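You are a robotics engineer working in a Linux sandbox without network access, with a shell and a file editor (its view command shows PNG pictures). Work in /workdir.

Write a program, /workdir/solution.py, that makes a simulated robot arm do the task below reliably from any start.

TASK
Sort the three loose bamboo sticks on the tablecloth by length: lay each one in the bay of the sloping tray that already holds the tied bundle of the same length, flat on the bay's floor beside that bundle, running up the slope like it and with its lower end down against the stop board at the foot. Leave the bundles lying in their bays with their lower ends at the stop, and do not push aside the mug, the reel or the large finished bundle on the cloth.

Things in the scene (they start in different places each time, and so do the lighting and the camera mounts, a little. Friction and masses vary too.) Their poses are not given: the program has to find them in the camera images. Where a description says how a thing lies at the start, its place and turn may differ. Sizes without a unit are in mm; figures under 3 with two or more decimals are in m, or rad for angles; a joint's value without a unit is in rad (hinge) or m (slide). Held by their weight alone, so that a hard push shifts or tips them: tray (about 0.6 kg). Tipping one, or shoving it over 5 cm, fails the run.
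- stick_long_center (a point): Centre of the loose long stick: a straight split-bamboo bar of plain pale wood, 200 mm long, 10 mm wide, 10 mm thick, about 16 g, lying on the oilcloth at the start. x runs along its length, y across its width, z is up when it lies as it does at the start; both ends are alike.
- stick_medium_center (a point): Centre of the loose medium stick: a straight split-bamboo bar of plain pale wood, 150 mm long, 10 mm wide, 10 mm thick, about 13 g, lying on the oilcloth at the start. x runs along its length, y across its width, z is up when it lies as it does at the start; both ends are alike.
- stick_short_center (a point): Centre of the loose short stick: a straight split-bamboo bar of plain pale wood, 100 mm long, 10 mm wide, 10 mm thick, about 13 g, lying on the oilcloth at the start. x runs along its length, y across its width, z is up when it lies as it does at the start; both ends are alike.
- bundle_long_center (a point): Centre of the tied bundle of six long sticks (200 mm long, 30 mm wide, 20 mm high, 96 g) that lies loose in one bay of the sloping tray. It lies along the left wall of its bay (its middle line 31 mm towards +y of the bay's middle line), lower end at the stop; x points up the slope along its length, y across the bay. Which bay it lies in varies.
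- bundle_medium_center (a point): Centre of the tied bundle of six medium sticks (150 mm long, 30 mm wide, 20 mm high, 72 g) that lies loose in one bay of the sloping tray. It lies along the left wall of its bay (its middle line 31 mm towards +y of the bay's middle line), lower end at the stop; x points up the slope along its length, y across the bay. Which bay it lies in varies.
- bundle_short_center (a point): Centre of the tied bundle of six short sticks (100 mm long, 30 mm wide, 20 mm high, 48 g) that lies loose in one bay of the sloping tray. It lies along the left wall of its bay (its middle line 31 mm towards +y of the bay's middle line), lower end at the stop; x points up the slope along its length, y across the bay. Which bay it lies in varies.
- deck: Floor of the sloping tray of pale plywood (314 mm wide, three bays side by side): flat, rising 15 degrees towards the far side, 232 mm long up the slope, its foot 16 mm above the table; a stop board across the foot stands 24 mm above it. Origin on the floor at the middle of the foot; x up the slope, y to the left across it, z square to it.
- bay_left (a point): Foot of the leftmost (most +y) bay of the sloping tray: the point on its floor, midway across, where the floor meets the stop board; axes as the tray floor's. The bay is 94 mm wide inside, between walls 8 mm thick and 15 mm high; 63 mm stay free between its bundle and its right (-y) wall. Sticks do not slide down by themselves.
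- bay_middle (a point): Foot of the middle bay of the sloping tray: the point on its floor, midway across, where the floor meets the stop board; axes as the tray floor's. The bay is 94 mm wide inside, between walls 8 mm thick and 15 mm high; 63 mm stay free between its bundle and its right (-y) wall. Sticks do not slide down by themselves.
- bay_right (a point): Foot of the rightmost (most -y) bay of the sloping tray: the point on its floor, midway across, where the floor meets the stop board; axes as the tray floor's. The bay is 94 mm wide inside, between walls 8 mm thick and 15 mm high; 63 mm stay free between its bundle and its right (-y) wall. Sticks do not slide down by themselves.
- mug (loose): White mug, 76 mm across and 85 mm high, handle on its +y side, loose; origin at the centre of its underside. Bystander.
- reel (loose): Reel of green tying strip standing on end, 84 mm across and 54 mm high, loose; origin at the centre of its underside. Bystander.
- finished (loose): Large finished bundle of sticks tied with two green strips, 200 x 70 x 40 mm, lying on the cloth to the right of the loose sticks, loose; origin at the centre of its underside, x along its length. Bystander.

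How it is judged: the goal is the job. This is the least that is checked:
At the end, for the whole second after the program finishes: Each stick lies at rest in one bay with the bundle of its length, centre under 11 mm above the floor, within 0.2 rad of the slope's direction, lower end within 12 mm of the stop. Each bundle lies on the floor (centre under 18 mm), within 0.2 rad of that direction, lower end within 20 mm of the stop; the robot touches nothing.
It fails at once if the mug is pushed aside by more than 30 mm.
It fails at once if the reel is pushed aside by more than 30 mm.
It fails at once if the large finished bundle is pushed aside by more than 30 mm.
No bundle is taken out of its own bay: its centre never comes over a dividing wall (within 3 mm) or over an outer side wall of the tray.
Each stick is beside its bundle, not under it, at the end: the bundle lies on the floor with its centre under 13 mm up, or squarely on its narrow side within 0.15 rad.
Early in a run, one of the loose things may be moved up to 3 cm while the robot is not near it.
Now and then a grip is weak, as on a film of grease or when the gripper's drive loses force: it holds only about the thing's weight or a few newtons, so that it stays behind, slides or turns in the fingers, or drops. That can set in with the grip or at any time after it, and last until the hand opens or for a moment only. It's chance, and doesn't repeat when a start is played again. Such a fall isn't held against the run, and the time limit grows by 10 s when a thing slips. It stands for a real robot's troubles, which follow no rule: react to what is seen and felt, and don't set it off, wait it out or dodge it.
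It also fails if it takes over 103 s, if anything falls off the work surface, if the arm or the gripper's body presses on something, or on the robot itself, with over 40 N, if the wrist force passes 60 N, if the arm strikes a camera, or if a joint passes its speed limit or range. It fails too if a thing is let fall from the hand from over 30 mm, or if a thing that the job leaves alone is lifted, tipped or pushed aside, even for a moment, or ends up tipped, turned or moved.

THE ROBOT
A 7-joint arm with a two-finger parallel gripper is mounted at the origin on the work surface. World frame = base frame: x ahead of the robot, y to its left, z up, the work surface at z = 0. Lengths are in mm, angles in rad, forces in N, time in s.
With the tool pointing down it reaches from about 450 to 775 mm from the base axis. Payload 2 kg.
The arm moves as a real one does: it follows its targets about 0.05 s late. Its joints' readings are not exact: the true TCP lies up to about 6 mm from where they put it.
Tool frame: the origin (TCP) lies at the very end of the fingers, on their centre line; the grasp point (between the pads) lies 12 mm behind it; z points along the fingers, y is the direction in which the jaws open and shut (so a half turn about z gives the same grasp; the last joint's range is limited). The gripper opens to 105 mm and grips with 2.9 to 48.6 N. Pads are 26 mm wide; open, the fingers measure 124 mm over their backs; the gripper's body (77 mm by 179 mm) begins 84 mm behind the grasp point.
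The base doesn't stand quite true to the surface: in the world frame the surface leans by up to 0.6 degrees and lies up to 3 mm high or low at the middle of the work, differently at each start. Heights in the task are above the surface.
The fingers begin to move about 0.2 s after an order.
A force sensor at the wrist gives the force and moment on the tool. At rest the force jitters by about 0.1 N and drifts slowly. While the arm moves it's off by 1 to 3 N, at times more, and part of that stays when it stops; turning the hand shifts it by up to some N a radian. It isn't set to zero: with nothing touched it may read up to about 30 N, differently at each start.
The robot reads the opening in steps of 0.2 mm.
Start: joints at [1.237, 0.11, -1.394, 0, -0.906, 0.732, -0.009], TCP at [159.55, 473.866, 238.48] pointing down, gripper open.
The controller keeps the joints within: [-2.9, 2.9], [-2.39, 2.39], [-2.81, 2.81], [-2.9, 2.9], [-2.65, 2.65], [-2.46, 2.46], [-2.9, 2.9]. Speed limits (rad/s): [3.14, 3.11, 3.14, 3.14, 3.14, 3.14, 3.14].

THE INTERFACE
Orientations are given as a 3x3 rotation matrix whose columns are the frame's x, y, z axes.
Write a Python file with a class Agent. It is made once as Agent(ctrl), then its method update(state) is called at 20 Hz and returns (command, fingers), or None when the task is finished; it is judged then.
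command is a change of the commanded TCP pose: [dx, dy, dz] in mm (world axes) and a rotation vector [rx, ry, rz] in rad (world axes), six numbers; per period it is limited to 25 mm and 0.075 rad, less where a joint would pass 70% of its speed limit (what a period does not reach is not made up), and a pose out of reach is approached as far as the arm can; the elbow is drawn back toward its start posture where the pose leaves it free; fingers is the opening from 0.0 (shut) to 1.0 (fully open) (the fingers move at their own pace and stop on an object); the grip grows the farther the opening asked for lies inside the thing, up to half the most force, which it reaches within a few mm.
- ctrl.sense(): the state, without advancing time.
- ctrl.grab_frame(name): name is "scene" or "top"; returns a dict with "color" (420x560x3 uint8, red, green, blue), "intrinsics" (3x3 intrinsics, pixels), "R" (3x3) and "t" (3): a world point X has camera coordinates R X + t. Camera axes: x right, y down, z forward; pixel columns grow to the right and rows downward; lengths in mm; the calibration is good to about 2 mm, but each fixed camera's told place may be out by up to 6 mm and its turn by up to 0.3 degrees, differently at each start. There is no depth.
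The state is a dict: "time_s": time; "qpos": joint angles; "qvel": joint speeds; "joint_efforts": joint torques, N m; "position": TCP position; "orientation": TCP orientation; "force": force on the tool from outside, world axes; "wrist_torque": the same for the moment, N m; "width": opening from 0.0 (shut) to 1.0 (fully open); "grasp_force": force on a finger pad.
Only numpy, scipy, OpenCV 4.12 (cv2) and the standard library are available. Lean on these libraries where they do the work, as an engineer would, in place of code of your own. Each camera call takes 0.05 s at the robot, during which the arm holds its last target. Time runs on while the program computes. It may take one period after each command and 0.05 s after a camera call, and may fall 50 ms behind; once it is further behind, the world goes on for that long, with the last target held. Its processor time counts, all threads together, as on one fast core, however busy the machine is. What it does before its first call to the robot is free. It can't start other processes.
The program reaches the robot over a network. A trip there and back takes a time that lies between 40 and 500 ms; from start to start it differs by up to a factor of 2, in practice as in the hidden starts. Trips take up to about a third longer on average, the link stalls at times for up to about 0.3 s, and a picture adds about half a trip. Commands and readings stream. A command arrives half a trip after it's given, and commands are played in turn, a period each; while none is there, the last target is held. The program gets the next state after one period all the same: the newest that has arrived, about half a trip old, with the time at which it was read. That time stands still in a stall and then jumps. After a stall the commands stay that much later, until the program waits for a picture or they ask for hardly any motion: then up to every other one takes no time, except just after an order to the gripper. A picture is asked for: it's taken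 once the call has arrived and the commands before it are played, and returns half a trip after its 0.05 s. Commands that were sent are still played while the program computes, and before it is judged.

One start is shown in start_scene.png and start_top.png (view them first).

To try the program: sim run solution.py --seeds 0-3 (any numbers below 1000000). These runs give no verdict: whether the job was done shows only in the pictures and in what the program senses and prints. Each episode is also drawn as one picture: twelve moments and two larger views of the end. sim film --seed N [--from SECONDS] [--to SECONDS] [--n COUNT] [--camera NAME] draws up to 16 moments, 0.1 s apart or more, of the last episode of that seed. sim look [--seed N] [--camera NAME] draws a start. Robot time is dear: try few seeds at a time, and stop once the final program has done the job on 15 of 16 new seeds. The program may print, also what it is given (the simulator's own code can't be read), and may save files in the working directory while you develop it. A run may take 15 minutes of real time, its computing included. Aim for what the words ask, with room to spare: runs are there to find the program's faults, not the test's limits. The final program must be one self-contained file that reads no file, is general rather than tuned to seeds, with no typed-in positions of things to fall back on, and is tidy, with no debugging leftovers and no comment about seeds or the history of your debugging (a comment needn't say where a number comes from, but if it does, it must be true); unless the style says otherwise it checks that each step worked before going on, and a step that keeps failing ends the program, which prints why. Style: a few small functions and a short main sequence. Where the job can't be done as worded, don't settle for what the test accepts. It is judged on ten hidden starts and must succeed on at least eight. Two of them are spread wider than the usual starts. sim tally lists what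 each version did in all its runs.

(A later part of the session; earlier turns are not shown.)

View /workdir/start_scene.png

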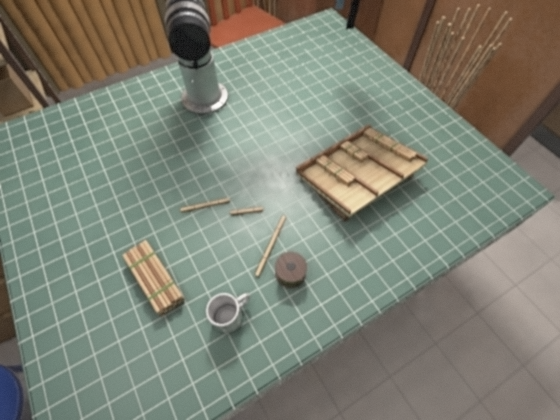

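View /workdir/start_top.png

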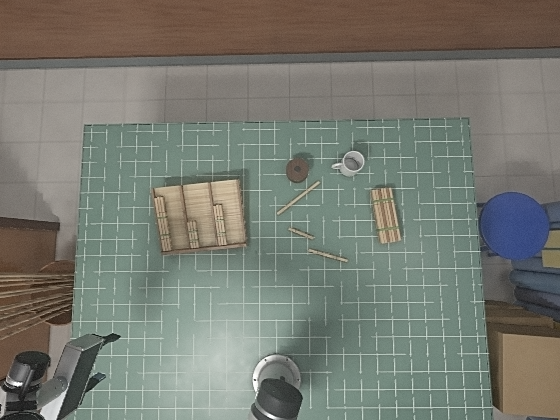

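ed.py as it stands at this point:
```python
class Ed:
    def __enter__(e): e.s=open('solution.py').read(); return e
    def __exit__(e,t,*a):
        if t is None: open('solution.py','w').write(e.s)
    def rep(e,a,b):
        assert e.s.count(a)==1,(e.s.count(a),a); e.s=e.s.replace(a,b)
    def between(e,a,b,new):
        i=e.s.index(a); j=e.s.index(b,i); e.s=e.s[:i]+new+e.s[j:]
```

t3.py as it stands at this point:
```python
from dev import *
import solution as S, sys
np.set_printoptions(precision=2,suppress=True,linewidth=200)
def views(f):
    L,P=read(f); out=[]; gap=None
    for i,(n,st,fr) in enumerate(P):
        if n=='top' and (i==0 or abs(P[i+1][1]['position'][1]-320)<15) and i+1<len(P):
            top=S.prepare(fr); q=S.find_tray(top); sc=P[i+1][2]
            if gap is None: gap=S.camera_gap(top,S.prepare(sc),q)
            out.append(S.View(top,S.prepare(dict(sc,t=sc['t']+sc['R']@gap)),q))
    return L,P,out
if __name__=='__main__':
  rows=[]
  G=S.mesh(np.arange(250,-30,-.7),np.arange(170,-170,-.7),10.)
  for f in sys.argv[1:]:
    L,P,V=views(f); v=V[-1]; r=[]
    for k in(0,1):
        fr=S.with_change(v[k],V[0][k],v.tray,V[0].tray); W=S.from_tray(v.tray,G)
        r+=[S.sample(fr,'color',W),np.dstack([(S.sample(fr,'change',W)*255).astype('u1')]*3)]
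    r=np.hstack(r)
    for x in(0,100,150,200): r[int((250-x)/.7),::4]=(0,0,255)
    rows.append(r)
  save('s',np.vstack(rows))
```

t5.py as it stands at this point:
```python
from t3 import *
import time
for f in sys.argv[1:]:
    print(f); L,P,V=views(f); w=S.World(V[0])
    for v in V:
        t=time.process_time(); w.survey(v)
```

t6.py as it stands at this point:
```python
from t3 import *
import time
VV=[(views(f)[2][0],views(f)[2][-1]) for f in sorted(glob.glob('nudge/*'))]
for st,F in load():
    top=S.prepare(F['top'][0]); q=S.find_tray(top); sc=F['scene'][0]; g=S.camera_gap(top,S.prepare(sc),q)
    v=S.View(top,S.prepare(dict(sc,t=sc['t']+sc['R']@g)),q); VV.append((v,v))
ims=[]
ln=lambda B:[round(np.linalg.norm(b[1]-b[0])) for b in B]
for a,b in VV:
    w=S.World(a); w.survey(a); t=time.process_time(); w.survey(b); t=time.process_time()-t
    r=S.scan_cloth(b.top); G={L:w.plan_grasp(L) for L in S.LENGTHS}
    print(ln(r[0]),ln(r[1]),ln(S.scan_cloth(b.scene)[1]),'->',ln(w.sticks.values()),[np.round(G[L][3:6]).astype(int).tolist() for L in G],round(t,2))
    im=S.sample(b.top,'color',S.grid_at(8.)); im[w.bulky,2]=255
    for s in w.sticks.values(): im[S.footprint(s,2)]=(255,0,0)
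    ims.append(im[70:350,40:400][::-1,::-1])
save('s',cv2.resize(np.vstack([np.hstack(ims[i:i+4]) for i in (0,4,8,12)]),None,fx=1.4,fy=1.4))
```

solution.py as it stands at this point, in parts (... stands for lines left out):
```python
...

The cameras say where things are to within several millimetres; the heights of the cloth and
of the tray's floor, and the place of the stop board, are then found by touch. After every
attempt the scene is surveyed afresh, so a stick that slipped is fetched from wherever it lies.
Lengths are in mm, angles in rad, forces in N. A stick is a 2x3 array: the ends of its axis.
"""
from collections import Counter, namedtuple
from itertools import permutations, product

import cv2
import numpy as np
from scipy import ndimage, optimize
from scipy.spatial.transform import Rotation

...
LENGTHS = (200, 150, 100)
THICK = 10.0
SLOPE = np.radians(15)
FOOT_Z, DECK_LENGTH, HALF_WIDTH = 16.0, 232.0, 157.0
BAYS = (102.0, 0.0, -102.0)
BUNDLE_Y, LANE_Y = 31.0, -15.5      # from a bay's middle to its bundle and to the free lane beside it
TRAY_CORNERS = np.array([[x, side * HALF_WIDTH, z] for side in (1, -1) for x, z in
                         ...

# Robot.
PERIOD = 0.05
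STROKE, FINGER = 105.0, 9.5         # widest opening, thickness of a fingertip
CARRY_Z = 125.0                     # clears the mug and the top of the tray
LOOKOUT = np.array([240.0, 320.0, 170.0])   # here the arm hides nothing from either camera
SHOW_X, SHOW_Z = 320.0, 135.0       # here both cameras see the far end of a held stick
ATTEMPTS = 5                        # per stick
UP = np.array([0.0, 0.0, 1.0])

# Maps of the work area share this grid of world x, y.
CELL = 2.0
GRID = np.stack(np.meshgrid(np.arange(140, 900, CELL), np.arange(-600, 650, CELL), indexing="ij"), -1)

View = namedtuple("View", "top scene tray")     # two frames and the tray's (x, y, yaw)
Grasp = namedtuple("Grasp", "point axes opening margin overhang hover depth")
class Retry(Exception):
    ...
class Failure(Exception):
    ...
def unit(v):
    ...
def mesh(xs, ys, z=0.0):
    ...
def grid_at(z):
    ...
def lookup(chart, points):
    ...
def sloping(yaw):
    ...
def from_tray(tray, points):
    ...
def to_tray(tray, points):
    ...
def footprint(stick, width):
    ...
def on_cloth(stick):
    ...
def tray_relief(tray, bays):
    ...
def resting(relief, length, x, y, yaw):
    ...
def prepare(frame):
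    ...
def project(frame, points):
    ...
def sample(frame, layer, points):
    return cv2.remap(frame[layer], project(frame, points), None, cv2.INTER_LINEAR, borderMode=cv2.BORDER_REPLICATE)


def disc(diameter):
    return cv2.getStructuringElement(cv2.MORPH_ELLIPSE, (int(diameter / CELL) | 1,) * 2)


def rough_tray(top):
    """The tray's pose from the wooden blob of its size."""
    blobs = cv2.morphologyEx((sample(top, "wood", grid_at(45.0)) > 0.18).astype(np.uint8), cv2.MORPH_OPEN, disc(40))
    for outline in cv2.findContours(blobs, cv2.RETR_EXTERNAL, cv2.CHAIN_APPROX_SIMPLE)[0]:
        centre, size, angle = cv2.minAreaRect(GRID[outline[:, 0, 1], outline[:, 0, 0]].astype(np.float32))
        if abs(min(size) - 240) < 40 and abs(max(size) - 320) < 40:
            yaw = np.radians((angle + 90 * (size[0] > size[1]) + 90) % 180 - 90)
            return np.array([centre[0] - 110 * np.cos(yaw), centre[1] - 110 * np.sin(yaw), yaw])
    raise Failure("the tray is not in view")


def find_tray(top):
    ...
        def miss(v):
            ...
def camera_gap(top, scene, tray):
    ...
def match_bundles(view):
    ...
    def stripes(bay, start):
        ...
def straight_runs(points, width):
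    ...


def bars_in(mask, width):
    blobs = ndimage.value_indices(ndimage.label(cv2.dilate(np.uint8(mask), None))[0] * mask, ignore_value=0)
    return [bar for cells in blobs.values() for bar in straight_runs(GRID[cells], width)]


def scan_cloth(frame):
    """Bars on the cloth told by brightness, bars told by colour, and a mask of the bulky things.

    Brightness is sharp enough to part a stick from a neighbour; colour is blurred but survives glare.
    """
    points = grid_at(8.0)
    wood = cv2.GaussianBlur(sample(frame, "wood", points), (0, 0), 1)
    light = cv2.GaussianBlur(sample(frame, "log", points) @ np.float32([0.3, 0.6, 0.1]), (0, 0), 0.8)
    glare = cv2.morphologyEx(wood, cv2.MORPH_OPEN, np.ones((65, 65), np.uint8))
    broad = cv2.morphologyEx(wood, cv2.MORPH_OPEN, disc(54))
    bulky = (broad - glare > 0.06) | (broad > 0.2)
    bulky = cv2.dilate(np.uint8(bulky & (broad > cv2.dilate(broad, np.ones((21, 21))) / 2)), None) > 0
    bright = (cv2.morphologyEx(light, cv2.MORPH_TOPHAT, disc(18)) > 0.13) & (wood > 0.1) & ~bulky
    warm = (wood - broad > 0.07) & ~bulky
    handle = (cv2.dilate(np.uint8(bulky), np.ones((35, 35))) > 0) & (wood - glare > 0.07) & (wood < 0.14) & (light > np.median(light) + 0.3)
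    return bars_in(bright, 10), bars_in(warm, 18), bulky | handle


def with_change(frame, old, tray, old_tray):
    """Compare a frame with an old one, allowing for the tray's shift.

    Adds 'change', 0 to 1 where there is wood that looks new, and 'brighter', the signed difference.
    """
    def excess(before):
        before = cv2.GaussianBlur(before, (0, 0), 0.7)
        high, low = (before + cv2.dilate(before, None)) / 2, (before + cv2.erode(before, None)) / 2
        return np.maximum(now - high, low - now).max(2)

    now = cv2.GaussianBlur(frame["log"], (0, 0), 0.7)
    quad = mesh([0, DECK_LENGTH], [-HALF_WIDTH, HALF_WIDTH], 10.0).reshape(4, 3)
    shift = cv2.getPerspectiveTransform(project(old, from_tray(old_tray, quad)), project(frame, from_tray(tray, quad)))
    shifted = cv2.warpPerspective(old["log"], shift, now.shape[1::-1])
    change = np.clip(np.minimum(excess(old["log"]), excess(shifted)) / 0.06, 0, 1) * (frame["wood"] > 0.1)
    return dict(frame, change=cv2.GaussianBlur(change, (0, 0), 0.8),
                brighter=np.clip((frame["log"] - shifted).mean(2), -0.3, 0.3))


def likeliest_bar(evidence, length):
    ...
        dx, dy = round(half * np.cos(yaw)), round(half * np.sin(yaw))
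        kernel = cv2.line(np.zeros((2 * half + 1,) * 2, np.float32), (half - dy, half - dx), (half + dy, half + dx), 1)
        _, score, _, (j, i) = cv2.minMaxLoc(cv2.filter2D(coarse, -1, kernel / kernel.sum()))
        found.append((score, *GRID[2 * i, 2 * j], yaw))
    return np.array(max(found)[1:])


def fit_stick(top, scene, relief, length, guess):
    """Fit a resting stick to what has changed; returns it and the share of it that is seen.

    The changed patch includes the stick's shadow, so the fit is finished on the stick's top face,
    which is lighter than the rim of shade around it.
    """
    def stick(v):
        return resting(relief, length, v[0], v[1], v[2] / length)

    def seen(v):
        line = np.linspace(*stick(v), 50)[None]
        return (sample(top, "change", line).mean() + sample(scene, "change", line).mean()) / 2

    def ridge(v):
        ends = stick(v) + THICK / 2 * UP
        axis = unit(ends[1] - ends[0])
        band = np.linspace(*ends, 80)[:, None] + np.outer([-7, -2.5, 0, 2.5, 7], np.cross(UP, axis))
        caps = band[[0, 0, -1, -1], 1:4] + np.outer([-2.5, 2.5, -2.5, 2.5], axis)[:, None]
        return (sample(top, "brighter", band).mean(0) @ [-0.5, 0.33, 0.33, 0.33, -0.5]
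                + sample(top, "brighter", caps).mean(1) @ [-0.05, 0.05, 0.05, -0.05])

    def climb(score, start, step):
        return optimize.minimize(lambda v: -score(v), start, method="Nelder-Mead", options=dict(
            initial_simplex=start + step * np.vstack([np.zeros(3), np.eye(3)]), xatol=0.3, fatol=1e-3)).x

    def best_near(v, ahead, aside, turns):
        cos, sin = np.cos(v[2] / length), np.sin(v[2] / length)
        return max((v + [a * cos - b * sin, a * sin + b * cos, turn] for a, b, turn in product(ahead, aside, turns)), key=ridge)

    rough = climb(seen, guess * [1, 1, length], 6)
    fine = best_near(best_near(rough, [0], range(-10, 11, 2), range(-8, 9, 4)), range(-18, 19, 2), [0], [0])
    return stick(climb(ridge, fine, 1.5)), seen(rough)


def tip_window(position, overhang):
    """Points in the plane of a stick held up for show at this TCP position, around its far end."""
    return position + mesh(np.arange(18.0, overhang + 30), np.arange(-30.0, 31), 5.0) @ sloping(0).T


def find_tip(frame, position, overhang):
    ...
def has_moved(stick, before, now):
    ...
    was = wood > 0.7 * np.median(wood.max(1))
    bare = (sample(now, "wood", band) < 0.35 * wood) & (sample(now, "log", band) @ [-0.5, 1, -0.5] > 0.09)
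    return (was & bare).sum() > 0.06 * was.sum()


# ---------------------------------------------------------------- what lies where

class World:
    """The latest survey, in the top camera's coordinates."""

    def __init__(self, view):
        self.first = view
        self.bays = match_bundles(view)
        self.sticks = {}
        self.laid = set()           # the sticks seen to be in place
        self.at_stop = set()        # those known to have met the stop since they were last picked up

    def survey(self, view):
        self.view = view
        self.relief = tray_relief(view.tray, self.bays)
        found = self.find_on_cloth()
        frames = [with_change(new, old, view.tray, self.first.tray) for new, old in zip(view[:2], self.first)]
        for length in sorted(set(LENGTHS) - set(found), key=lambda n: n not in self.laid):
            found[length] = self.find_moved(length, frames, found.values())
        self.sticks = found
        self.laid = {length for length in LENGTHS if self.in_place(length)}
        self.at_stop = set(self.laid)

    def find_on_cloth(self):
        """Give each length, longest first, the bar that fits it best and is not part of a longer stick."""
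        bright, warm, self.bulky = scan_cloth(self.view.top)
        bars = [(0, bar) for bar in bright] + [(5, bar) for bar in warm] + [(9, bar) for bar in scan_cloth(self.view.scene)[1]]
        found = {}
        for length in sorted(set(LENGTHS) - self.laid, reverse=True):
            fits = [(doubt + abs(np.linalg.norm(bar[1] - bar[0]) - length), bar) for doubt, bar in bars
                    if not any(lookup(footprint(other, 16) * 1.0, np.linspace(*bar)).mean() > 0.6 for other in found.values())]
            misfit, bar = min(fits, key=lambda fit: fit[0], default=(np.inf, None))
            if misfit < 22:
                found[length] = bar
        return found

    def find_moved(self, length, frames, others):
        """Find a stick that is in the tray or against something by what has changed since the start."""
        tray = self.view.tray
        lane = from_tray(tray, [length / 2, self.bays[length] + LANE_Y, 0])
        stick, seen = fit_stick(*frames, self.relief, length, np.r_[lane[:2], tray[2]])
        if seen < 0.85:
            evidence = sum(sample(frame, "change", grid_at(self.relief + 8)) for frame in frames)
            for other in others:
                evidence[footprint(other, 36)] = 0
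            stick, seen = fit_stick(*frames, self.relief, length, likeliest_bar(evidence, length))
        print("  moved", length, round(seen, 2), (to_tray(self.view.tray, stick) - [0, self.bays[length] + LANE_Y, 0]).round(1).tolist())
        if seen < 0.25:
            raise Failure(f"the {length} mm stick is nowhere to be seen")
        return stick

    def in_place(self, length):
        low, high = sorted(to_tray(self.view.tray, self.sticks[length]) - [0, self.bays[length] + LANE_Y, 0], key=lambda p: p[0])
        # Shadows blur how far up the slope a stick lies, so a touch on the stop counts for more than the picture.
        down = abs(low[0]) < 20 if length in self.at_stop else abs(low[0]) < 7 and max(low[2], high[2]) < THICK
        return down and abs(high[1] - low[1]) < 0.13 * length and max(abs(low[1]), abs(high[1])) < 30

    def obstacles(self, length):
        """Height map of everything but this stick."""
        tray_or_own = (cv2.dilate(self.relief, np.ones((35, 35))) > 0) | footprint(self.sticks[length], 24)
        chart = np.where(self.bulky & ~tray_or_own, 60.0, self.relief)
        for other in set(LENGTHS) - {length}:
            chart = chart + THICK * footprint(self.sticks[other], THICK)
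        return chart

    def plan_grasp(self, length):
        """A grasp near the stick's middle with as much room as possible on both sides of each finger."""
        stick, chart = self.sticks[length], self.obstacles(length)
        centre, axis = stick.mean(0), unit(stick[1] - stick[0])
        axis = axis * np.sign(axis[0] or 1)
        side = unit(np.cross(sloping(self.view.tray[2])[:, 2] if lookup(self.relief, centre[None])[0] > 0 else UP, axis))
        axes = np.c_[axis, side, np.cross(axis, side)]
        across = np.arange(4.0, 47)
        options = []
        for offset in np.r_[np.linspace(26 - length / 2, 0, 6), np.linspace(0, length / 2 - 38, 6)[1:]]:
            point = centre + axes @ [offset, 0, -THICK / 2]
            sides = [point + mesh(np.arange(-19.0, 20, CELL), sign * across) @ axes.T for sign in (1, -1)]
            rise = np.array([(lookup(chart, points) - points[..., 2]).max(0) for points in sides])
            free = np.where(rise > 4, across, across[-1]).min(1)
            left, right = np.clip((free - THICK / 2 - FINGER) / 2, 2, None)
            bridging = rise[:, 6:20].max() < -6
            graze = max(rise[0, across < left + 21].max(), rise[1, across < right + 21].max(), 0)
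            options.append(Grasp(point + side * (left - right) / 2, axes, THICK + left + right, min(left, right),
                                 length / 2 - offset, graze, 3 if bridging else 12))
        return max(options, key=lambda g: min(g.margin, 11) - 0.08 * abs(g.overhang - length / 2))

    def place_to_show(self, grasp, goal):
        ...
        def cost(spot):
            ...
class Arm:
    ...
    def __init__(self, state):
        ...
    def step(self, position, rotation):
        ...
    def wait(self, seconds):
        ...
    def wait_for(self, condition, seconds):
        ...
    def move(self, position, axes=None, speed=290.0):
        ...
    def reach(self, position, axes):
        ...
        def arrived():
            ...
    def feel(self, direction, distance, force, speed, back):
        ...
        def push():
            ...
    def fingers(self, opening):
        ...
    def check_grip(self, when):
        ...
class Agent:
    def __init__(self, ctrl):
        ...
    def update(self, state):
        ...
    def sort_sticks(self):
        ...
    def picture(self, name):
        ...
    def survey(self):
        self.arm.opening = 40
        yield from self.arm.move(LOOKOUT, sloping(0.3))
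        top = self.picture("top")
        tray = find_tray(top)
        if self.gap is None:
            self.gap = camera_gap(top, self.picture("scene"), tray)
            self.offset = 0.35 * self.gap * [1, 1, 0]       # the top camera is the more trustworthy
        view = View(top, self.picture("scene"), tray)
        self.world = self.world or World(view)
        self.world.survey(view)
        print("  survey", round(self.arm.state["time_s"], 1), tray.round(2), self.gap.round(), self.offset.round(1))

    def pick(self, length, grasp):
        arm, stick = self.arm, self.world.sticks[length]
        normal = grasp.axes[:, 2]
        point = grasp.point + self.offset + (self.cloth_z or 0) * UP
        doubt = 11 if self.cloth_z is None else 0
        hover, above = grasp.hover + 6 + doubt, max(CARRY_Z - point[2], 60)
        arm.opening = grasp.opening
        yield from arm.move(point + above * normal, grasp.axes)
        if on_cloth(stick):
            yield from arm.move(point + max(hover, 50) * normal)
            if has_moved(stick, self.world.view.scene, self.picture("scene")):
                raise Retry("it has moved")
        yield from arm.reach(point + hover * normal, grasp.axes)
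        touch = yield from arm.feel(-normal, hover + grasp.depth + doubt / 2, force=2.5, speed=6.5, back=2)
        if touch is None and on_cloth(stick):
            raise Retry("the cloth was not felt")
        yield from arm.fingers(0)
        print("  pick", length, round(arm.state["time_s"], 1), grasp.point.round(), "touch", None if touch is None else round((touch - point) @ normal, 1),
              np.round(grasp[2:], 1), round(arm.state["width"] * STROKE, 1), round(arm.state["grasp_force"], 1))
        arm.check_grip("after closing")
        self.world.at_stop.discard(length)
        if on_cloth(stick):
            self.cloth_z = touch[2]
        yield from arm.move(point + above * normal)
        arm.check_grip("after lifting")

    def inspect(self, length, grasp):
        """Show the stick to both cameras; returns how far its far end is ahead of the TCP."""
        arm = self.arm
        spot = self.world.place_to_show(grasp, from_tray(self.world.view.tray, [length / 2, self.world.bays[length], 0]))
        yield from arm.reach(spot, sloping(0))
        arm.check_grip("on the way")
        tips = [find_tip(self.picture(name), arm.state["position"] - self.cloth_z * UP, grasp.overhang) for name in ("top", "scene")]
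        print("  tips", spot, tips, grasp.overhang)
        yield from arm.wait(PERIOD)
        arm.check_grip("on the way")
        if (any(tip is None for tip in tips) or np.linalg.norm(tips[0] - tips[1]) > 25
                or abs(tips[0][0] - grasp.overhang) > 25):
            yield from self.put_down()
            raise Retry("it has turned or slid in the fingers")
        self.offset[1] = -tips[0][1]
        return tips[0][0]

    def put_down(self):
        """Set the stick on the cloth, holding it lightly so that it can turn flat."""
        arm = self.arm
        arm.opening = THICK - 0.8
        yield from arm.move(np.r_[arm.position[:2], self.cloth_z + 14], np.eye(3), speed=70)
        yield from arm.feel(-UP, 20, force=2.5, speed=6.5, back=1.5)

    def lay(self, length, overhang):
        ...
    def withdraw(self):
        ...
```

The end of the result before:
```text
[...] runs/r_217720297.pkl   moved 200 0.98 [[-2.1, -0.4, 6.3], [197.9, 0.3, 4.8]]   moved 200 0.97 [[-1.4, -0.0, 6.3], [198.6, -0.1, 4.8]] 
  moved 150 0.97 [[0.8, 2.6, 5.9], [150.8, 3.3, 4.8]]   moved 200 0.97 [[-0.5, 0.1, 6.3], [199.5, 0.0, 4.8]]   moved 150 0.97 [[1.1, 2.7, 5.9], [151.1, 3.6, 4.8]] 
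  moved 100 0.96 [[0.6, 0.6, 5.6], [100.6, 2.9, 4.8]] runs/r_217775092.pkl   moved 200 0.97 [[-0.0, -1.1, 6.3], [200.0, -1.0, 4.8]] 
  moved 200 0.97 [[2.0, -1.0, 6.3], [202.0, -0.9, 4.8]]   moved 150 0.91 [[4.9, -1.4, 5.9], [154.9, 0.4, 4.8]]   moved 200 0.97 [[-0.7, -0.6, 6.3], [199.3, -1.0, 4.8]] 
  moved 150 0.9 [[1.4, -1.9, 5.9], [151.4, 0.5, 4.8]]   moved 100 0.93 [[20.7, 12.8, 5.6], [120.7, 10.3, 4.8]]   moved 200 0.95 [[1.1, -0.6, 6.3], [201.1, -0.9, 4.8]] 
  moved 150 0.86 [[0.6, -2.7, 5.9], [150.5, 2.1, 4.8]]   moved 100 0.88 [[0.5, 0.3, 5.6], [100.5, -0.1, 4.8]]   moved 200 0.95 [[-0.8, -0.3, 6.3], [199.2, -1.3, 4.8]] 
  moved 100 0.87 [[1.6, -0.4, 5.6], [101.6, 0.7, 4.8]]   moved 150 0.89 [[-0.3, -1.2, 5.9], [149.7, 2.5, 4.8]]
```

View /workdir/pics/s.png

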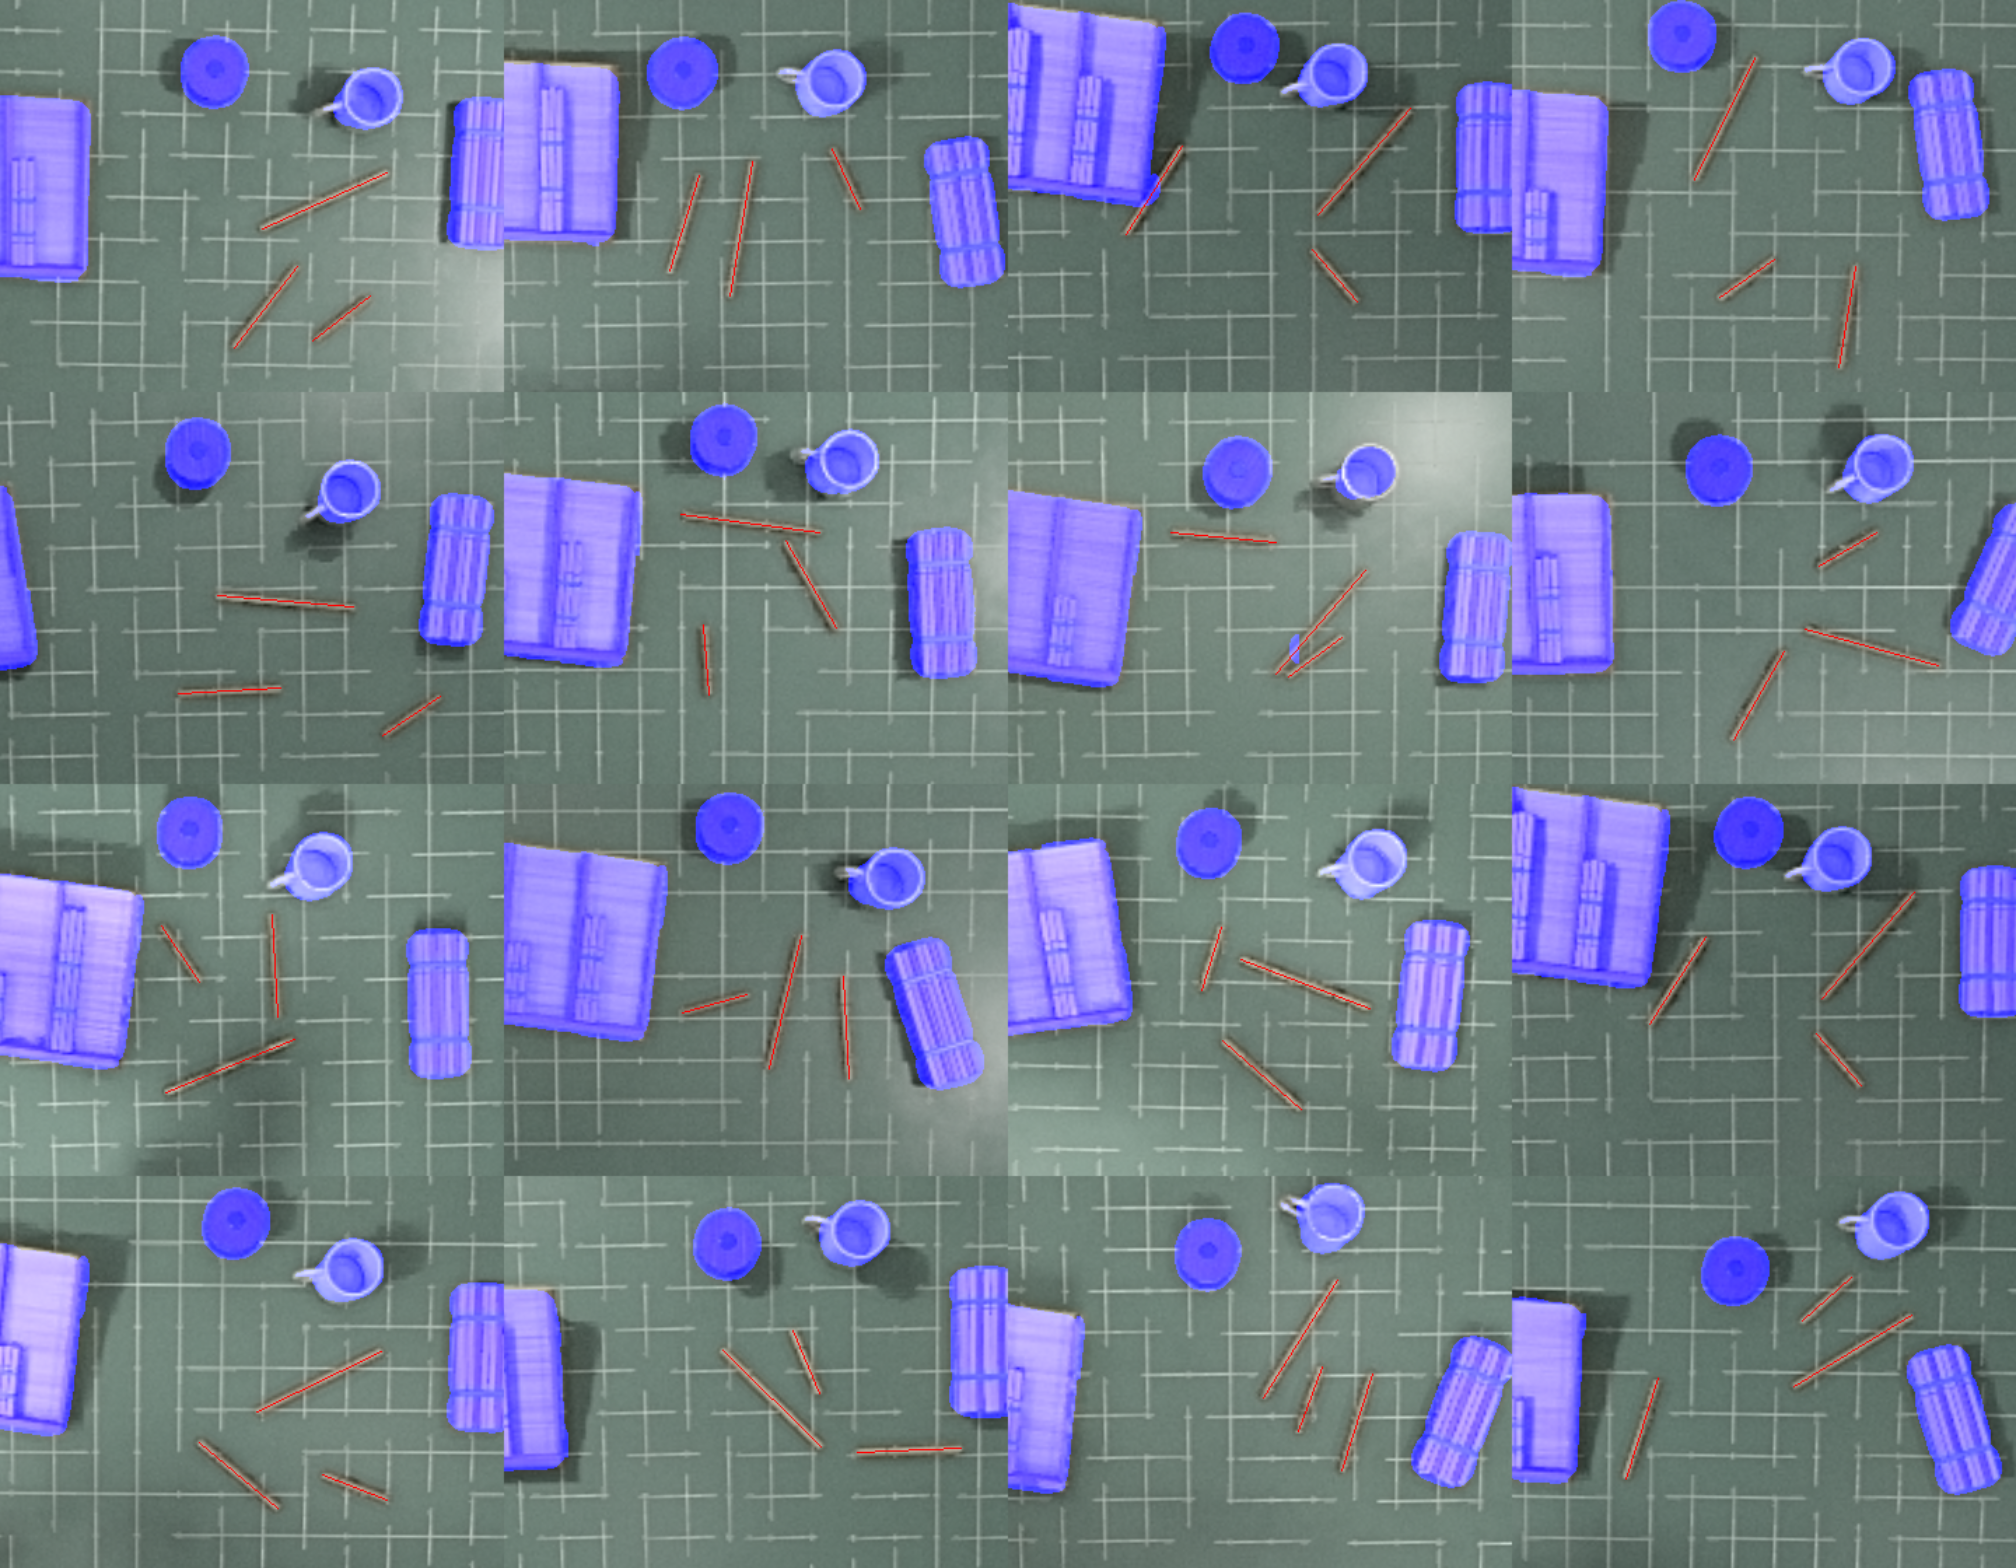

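```bash
cd /workdir; python3 - <<'E'
from ed import Ed
with Ed() as e:
    e.between('def scan_cloth','def with_change','''def scan_cloth(top, tray):
    """The bars lying on the cloth, and a mask of the bystanders standing on it.

    Bars are sought both by brightness, which is sharp enough to part a stick from a close
    neighbour, and by colour, which is blurred but survives glare.
    """
    points = grid_at(8.0)
    wood = cv2.GaussianBlur(sample(top, "wood", points), (0, 0), 1)
    light = cv2.GaussianBlur(sample(top, "log", points) @ np.float32([0.3, 0.6, 0.1]), (0, 0), 0.8)
    outline = cv2.convexHull(np.int32(16 * project(top, from_tray(tray, TRAY_CORNERS))))
    top = dict(top, tray=cv2.fillConvexPoly(np.zeros_like(top["wood"]), outline, 1, shift=4))
    hidden = sample(top, "tray", points) > 0.2

    glare = cv2.morphologyEx(wood, cv2.MORPH_OPEN, np.ones((65, 65)))
    broad = cv2.morphologyEx(wood, cv2.MORPH_OPEN, disc(54))
    bulky = (broad - glare > 0.06) & (broad > cv2.dilate(broad, np.ones((21, 21))) / 2) & ~hidden
    bulky = grow(cv2.morphologyEx(np.uint8(bulky), cv2.MORPH_OPEN, disc(36)), 2)
    white = cv2.morphologyEx(cv2.morphologyEx(light, cv2.MORPH_OPEN, disc(6)), cv2.MORPH_TOPHAT, disc(30)) > 0.3
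    handle = white & (wood < 0.13) & grow(bulky, 36)

    bright = (cv2.morphologyEx(light, cv2.MORPH_TOPHAT, disc(18)) > 0.13) & (wood > 0.1) & ~bulky & ~hidden
    warm = (wood - broad > 0.065) & ~grow(bulky | hidden, 4)
    return bars_in(bright, 10) + bars_in(warm, 18), bulky | handle


''')
    e.rep('''def rough_tray''','''def grow(mask, distance):
    return cv2.dilate(np.uint8(mask), np.ones((2 * int(distance / CELL) + 1,) * 2)) > 0


def rough_tray''')
    e.rep('ndimage.label(cv2.dilate(np.uint8(mask), None))','ndimage.label(grow(mask, 2))')
    e.between('def fit_stick','def tip_window','''def cover_change(frames, relief, length, guess):
    """Shift a resting stick until it covers the change in both frames; returns it and the share covered."""
    def stick(v):
        return resting(relief, length, v[0], v[1], v[2] / length)

    def uncovered(v):
        line = np.linspace(*stick(v), 50)[None]
        return 1 - np.mean([sample(frame, "change", line).mean() for frame in frames])

    start = guess * [1, 1, length]
    fit = optimize.minimize(uncovered, start, method="Nelder-Mead", options=dict(
        initial_simplex=start + 6 * np.vstack([np.zeros(3), np.eye(3)]), xatol=0.5, fatol=2e-3))
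    return stick(fit.x), 1 - fit.fun


def sharpen(top, relief, length, stick):
    """The change includes the stick's shadow: move on to its top face, which is lighter than its rim."""
    template = np.zeros((length + 9, 19), np.float32)
    template[4:-4, :4] = template[4:-4, -4:] = -1 / 8
    template[4:-4, 6:13] = 1 / 7
    template[:3, 6:13] = template[-3:, 6:13] = -0.5
    template[5:8, 6:13] = template[-8:-5, 6:13] = 0.5 + 1 / 7
    ahead, aside = np.arange(-20.0, 21), np.arange(-14.0, 15)
    patch = mesh(np.arange(-length / 2 - 24, length / 2 + 25), np.arange(-23.0, 24), THICK / 2)
    found = []
    for turn in np.arange(-14, 15, 2) / length:
        axis = Rotation.from_rotvec(turn * UP).apply(unit(stick[1] - stick[0]))
        side = unit(np.cross(UP, axis))
        image = sample(top, "brighter", stick.mean(0) + patch @ [axis, side, np.cross(axis, side)])
        _, score, _, (j, i) = cv2.minMaxLoc(cv2.matchTemplate(image, template, cv2.TM_CCORR))
        found.append((score, *(stick.mean(0) + ahead[i] * axis + aside[j] * side)[:2], np.arctan2(axis[1], axis[0])))
    return resting(relief, length, *max(found)[1:])


''')
    e.rep('import permutations, product','import permutations')
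    e.between('class World:','    def in_place','''class World:
    """What the latest survey found, in the top camera's coordinates."""

    def __init__(self, view):
        self.first = view
        self.bays = match_bundles(view)
        self.handled = []           # the sticks that have been gripped, the latest last
        self.at_stop = set()        # those known to have met the stop since they were last gripped
        self.survey(view)

    def survey(self, view):
        """Look for each stick in its lane, then lying free on the cloth, then wherever something has changed."""
        self.view, self.sticks = view, {}
        self.relief = tray_relief(view.tray, self.bays)
        bars, self.bystanders = scan_cloth(view.top, view.tray)
        frames = [with_change(new, old, view.tray, self.first.tray) for new, old in zip(view[:2], self.first)]
        for length in self.handled:
            self.find_in_lane(length, frames)
        for length in LENGTHS:
            if length not in self.sticks:
                self.find_among(length, bars)
        for length in LENGTHS:
            if length not in self.sticks:
                self.find_anywhere(length, frames)
        self.laid = {length for length in LENGTHS if self.in_place(length)}
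        self.at_stop = set(self.laid)
        for length in self.handled:
            print("  at", length, (to_tray(self.view.tray, self.sticks[length]) - [0, self.bays[length] + LANE_Y, 0]).round(1).tolist())

    def find_in_lane(self, length, frames):
        x, y, _ = from_tray(self.view.tray, [length / 2, self.bays[length] + LANE_Y, 0])
        stick, seen = cover_change(frames, self.relief, length, np.array([x, y, self.view.tray[2]]))
        if seen > 0.8:
            self.sticks[length] = sharpen(frames[0], self.relief, length, stick)

    def find_among(self, length, bars):
        """Take the bar nearest in length that is not part of a stick found already."""
        def misfit(bar):
            taken = any(lookup(footprint(other, 16) * 1.0, np.linspace(*bar)).mean() > 0.6 for other in self.sticks.values())
            return np.inf if taken else abs(np.linalg.norm(bar[1] - bar[0]) - length)

        if bars and misfit(best := min(bars, key=misfit)) < 18:
            self.sticks[length] = best

    def find_anywhere(self, length, frames):
        evidence = sum(sample(frame, "change", grid_at(self.relief + 8)) for frame in frames)
        for other in self.sticks.values():
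            evidence[footprint(other, 36)] = 0
        stick, seen = cover_change(frames, self.relief, length, likeliest_bar(evidence, length))
        print("  anywhere", length, round(seen, 2))
        if seen < 0.35:
            raise Failure(f"the {length} mm stick is nowhere to be seen")
        self.sticks[length] = sharpen(frames[0], self.relief, length, stick)

''')
    e.rep("self.handled = []           # the sticks that have been gripped, the latest last","self.handled = set()        # the sticks that have been gripped")
    e.between('        tray_or_own','        for other in set(LENGTHS)','''        chart = np.where(self.bystanders & ~footprint(self.sticks[length], 16), 60.0, self.relief)
''')
    e.rep('''        self.world = self.world or World(view)
        self.world.survey(view)
''','''        if self.world is None:
            self.world = World(view)
        else:
            self.world.survey(view)
''')
    e.rep('''        self.world.at_stop.discard(length)
''','''        self.world.handled.add(length)
        self.world.at_stop.discard(length)
''')
    e.rep('np.r_[np.linspace(26 - length / 2, 0, 6), np.linspace(0, length / 2 - 38, 6)[1:]]','np.linspace(-1, 1, 13) * (length / 2 - 23)')
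    e.rep('np.arange(-19.0, 20, CELL)','np.arange(-18.0, 19, CELL)')
    e.rep('- 0.08 * abs(g.overhang - length / 2))','- 0.06 * abs(g.overhang - length / 2)\n                   - 2 * (g.overhang < SHOW_OVERHANG))')
    e.rep('ATTEMPTS = 5 ','SHOW_OVERHANG = 36.0                # ... if it sticks out at least this far\nATTEMPTS = 5 ')
    e.rep('''        arm = self.arm
        spot =''','''        arm = self.arm
        if grasp.overhang < SHOW_OVERHANG:
            return grasp.overhang
        spot =''')
E
sed -i 's/r=S.scan_cloth(b.top)/r=S.scan_cloth(b.top,b.tray)/; s/ln(r\[1\]),ln(S.scan_cloth(b.scene)\[1\]),//; s/w.bulky/w.bystanders/' t6.py
cat > t5.py <<'E'
from t3 import *
import time
for f in sys.argv[1:]:
    print(f); L,P,V=views(f); w=S.World(V[0]); w.handled={200,150,100}
    for v in V[1:]: w.survey(v)
E
python3 t6.py;  python3 t5.py runs/* | grep -v ', -[0-9][0-9]*\.[0-9]\]'| awk '{printf "%s ", $0; if(NR%3==0) print ""}'
python3 -c "
from t3 import *
T=[S.prepare(d[1]['top'][0]) for d in load()]+[views(f)[2][0].top for f in glob.glob('nudge/*')]
for t in T:
    G=S.mesh(np.arange(100,900,4.),np.arange(-680,680,4.)); w=cv2.medianBlur(S.sample(t,'wood',G),5); l=cv2.blur(S.sample(t,'log',G).mean(2),(15,15)); l[cv2.dilate(w,np.ones((15,15)))>.2]=0
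    print(round(float(w.flat[l.argmax()]),2),round(float(np.exp(l.max()))),end='; ')"
```

View /workdir/pics/s.png

```text
[147, 196, 44, 155, 105, 201, 23] -> [201, 147, 105] [[16, 100, 0], [16, 75, 0], [16, 50, 0]] 0.56
[195, 143, 95, 208, 154, 105, 22] -> [195, 154, 105] [[16, 100, 0], [16, 75, 0], [16, 50, 0]] 0.38
[98, 149, 201, 34, 110, 56, 214, 93] -> [201, 149, 98] [[16, 100, 0], [8, 23, 0], [16, 50, 0]] 0.36
[147, 95, 194, 57, 53, 27, 155, 105, 205, 19] -> [205, 147, 105] [[16, 100, 0], [16, 75, 0], [16, 50, 0]] 0.38
[97, 146, 195, 50, 47, 105, 153, 203] -> [203, 153, 97] [[16, 100, 0], [16, 75, 0], [16, 50, 0]] 0.45
[94, 144, 194, 41, 39, 102, 202, 192] -> [202, 144, 102] [[16, 100, 0], [16, 75, 0], [16, 50, 0]] 0.4
[190, 95, 140, 33, 198, 99, 151] -> [198, 151, 99] [[16, 62, 0], [13, 58, 0], [2, 50, 10]] 0.56
[146, 196, 95, 40, 36, 156, 210, 106] -> [196, 146, 95] [[16, 100, 0], [16, 75, 0], [16, 50, 0]] 0.59
[193, 146, 96, 47, 46, 201, 153, 104] -> [201, 153, 104] [[16, 100, 0], [16, 75, 0], [16, 50, 0]] 0.59
[146, 197, 96, 21, 153, 207, 106] -> [197, 153, 96] [[16, 100, 0], [16, 75, 0], [16, 50, 0]] 0.58
[149, 198, 95, 160, 203, 104] -> [198, 149, 104] [[16, 100, 0], [16, 75, 0], [11, 64, 0]] 0.58
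[98, 148, 201, 42, 109, 160, 214] -> [201, 148, 98] [[16, 100, 0], [11, 75, 0], [16, 50, 0]] 0.37
[146, 99, 198, 155, 106, 207, 22] -> [198, 146, 99] [[16, 100, 0], [16, 75, 0], [16, 50, 0]] 0.37
[148, 197, 98, 74, 159, 205, 108, 22] -> [197, 148, 98] [[16, 100, 0], [16, 75, 0], [16, 50, 0]] 0.49
[145, 98, 198, 25, 37, 153, 106, 203, 26] -> [198, 153, 98] [[14, 100, 0], [16, 75, 0], [16, 50, 0]] 0.44
[142, 194, 94, 153, 205, 105, 21] -> [205, 153, 105] [[16, 100, 0], [16, 75, 0], [16, 50, 0]] 0.37
[96, 146, 196, 104, 152, 202, 20] -> [202, 152, 96] [[16, 100, 0], [16, 75, 0], [16, 50, 0]] 0.42
[150, 99, 200, 33, 161, 107, 208, 24] -> [200, 150, 99] [[16, 100, 0], [13, 75, 0], [16, 50, 0]] 0.5
[146, 198, 98, 157, 207, 103] -> [198, 146, 98] [[16, 100, 0], [16, 75, 0], [16, 50, 0]] 0.54
[195, 97, 145, 206, 157, 106] -> [195, 145, 97] [[16, 100, 0], [16, 75, 0], [16, 50, 0]] 0.58
[147, 97, 198, 153, 105, 206, 21] -> [198, 147, 97] [[16, 100, 0], [16, 75, 0], [16, 50, 0]] 0.58
[146, 97, 200, 158, 106, 205, 18] -> [200, 146, 97] [[16, 100, 0], [16, 75, 0], [16, 50, 0]] 0.51
runs/r_217364632.pkl   at 200 [[6.8, -0.4, 6.3], [206.8, 3.6, 4.8]]   at 200 [[7.1, -0.7, 6.3], [207.1, 3.7, 4.8]] 
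  at 150 [[7.4, 0.0, 5.9], [157.4, 1.0, 4.8]]   at 200 [[-5.1, -0.3, 29.9], [193.4, 2.6, 5.5]]   at 100 [[4.5, 0.8, 5.6], [104.5, -0.2, 4.8]] 
  at 150 [[5.2, 1.0, 5.9], [155.2, 1.8, 4.8]] runs/r_217382644.pkl   at 200 [[1.6, 0.5, 6.3], [201.6, 1.1, 4.8]] 
  at 200 [[1.0, -0.9, 6.3], [201.0, -2.2, 4.8]]   at 200 [[3.9, 0.4, 6.3], [203.9, -2.3, 4.8]] runs/r_217716843.pkl 
  at 200 [[3.1, -0.8, 6.3], [203.0, 2.8, 4.8]]   at 200 [[-0.1, 0.7, 6.3], [199.8, 3.3, 4.8]]   at 100 [[-320.4, -10.0, 74.5], [-370.8, 74.0, 88.0]] 
  at 150 [[1.9, -0.9, 5.9], [151.9, 1.7, 4.8]]   at 200 [[0.3, -0.1, 6.3], [200.3, 3.2, 4.8]]   at 100 [[2.2, 1.7, 5.6], [102.2, 3.0, 4.8]] 
  at 150 [[2.4, -0.5, 5.9], [152.4, 1.7, 4.8]] runs/r_217720297.pkl   at 200 [[-0.8, -0.1, 6.3], [199.2, 0.5, 4.8]] 
  at 200 [[1.0, 0.3, 6.3], [201.0, 0.2, 4.8]]   at 150 [[2.6, 1.8, 5.9], [152.6, 4.8, 4.8]]   at 200 [[2.3, 0.3, 6.3], [202.2, 0.5, 4.8]] 
  at 100 [[2.0, 0.1, 5.6], [102.0, 3.0, 4.8]]   at 150 [[3.4, 2.8, 5.9], [153.4, 4.6, 4.8]] runs/r_217775092.pkl 
  at 200 [[1.9, -1.0, 6.3], [201.8, -1.5, 4.8]]   anywhere 150 0.91   at 200 [[3.0, -0.7, 6.3], [203.0, -1.2, 4.8]] 
  at 150 [[-5.6, -1.8, 31.2], [141.9, 1.1, 4.1]]   at 200 [[-0.0, -0.5, 6.3], [200.0, -0.5, 4.8]]   at 100 [[1.7, -0.5, 5.6], [101.7, -0.0, 4.8]] 
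  at 150 [[-3.0, -2.0, 29.5], [145.0, 0.6, 5.3]]   at 200 [[1.9, -0.4, 6.3], [201.9, -0.8, 4.8]]   at 100 [[1.6, 0.1, 5.6], [101.6, -0.4, 4.8]] 
  at 150 [[2.2, -2.8, 5.9], [152.1, 3.0, 4.8]]   at 200 [[0.3, -1.1, 6.3], [200.3, -0.2, 4.8]]   at 100 [[-3.9, 0.2, 30.1], [92.7, -0.4, 4.2]] 
  at 150 [[0.1, -1.7, 5.9], [150.0, 2.4, 4.8]] 0.06 208; 0.08 207; 0.07 213; 0.09 232; 0.11 149; 0.08 204; 0.03 166; 0.05 172; 0.08 213; 0.06 198; 0.04 190; 0.07 203; 0.07 207; 0.08 208; 0.1 215; 0.07 182; 0.09 220; 0.08 215; 0.09 194; 0.07 205; 0.07 186; 0.06 168;
```

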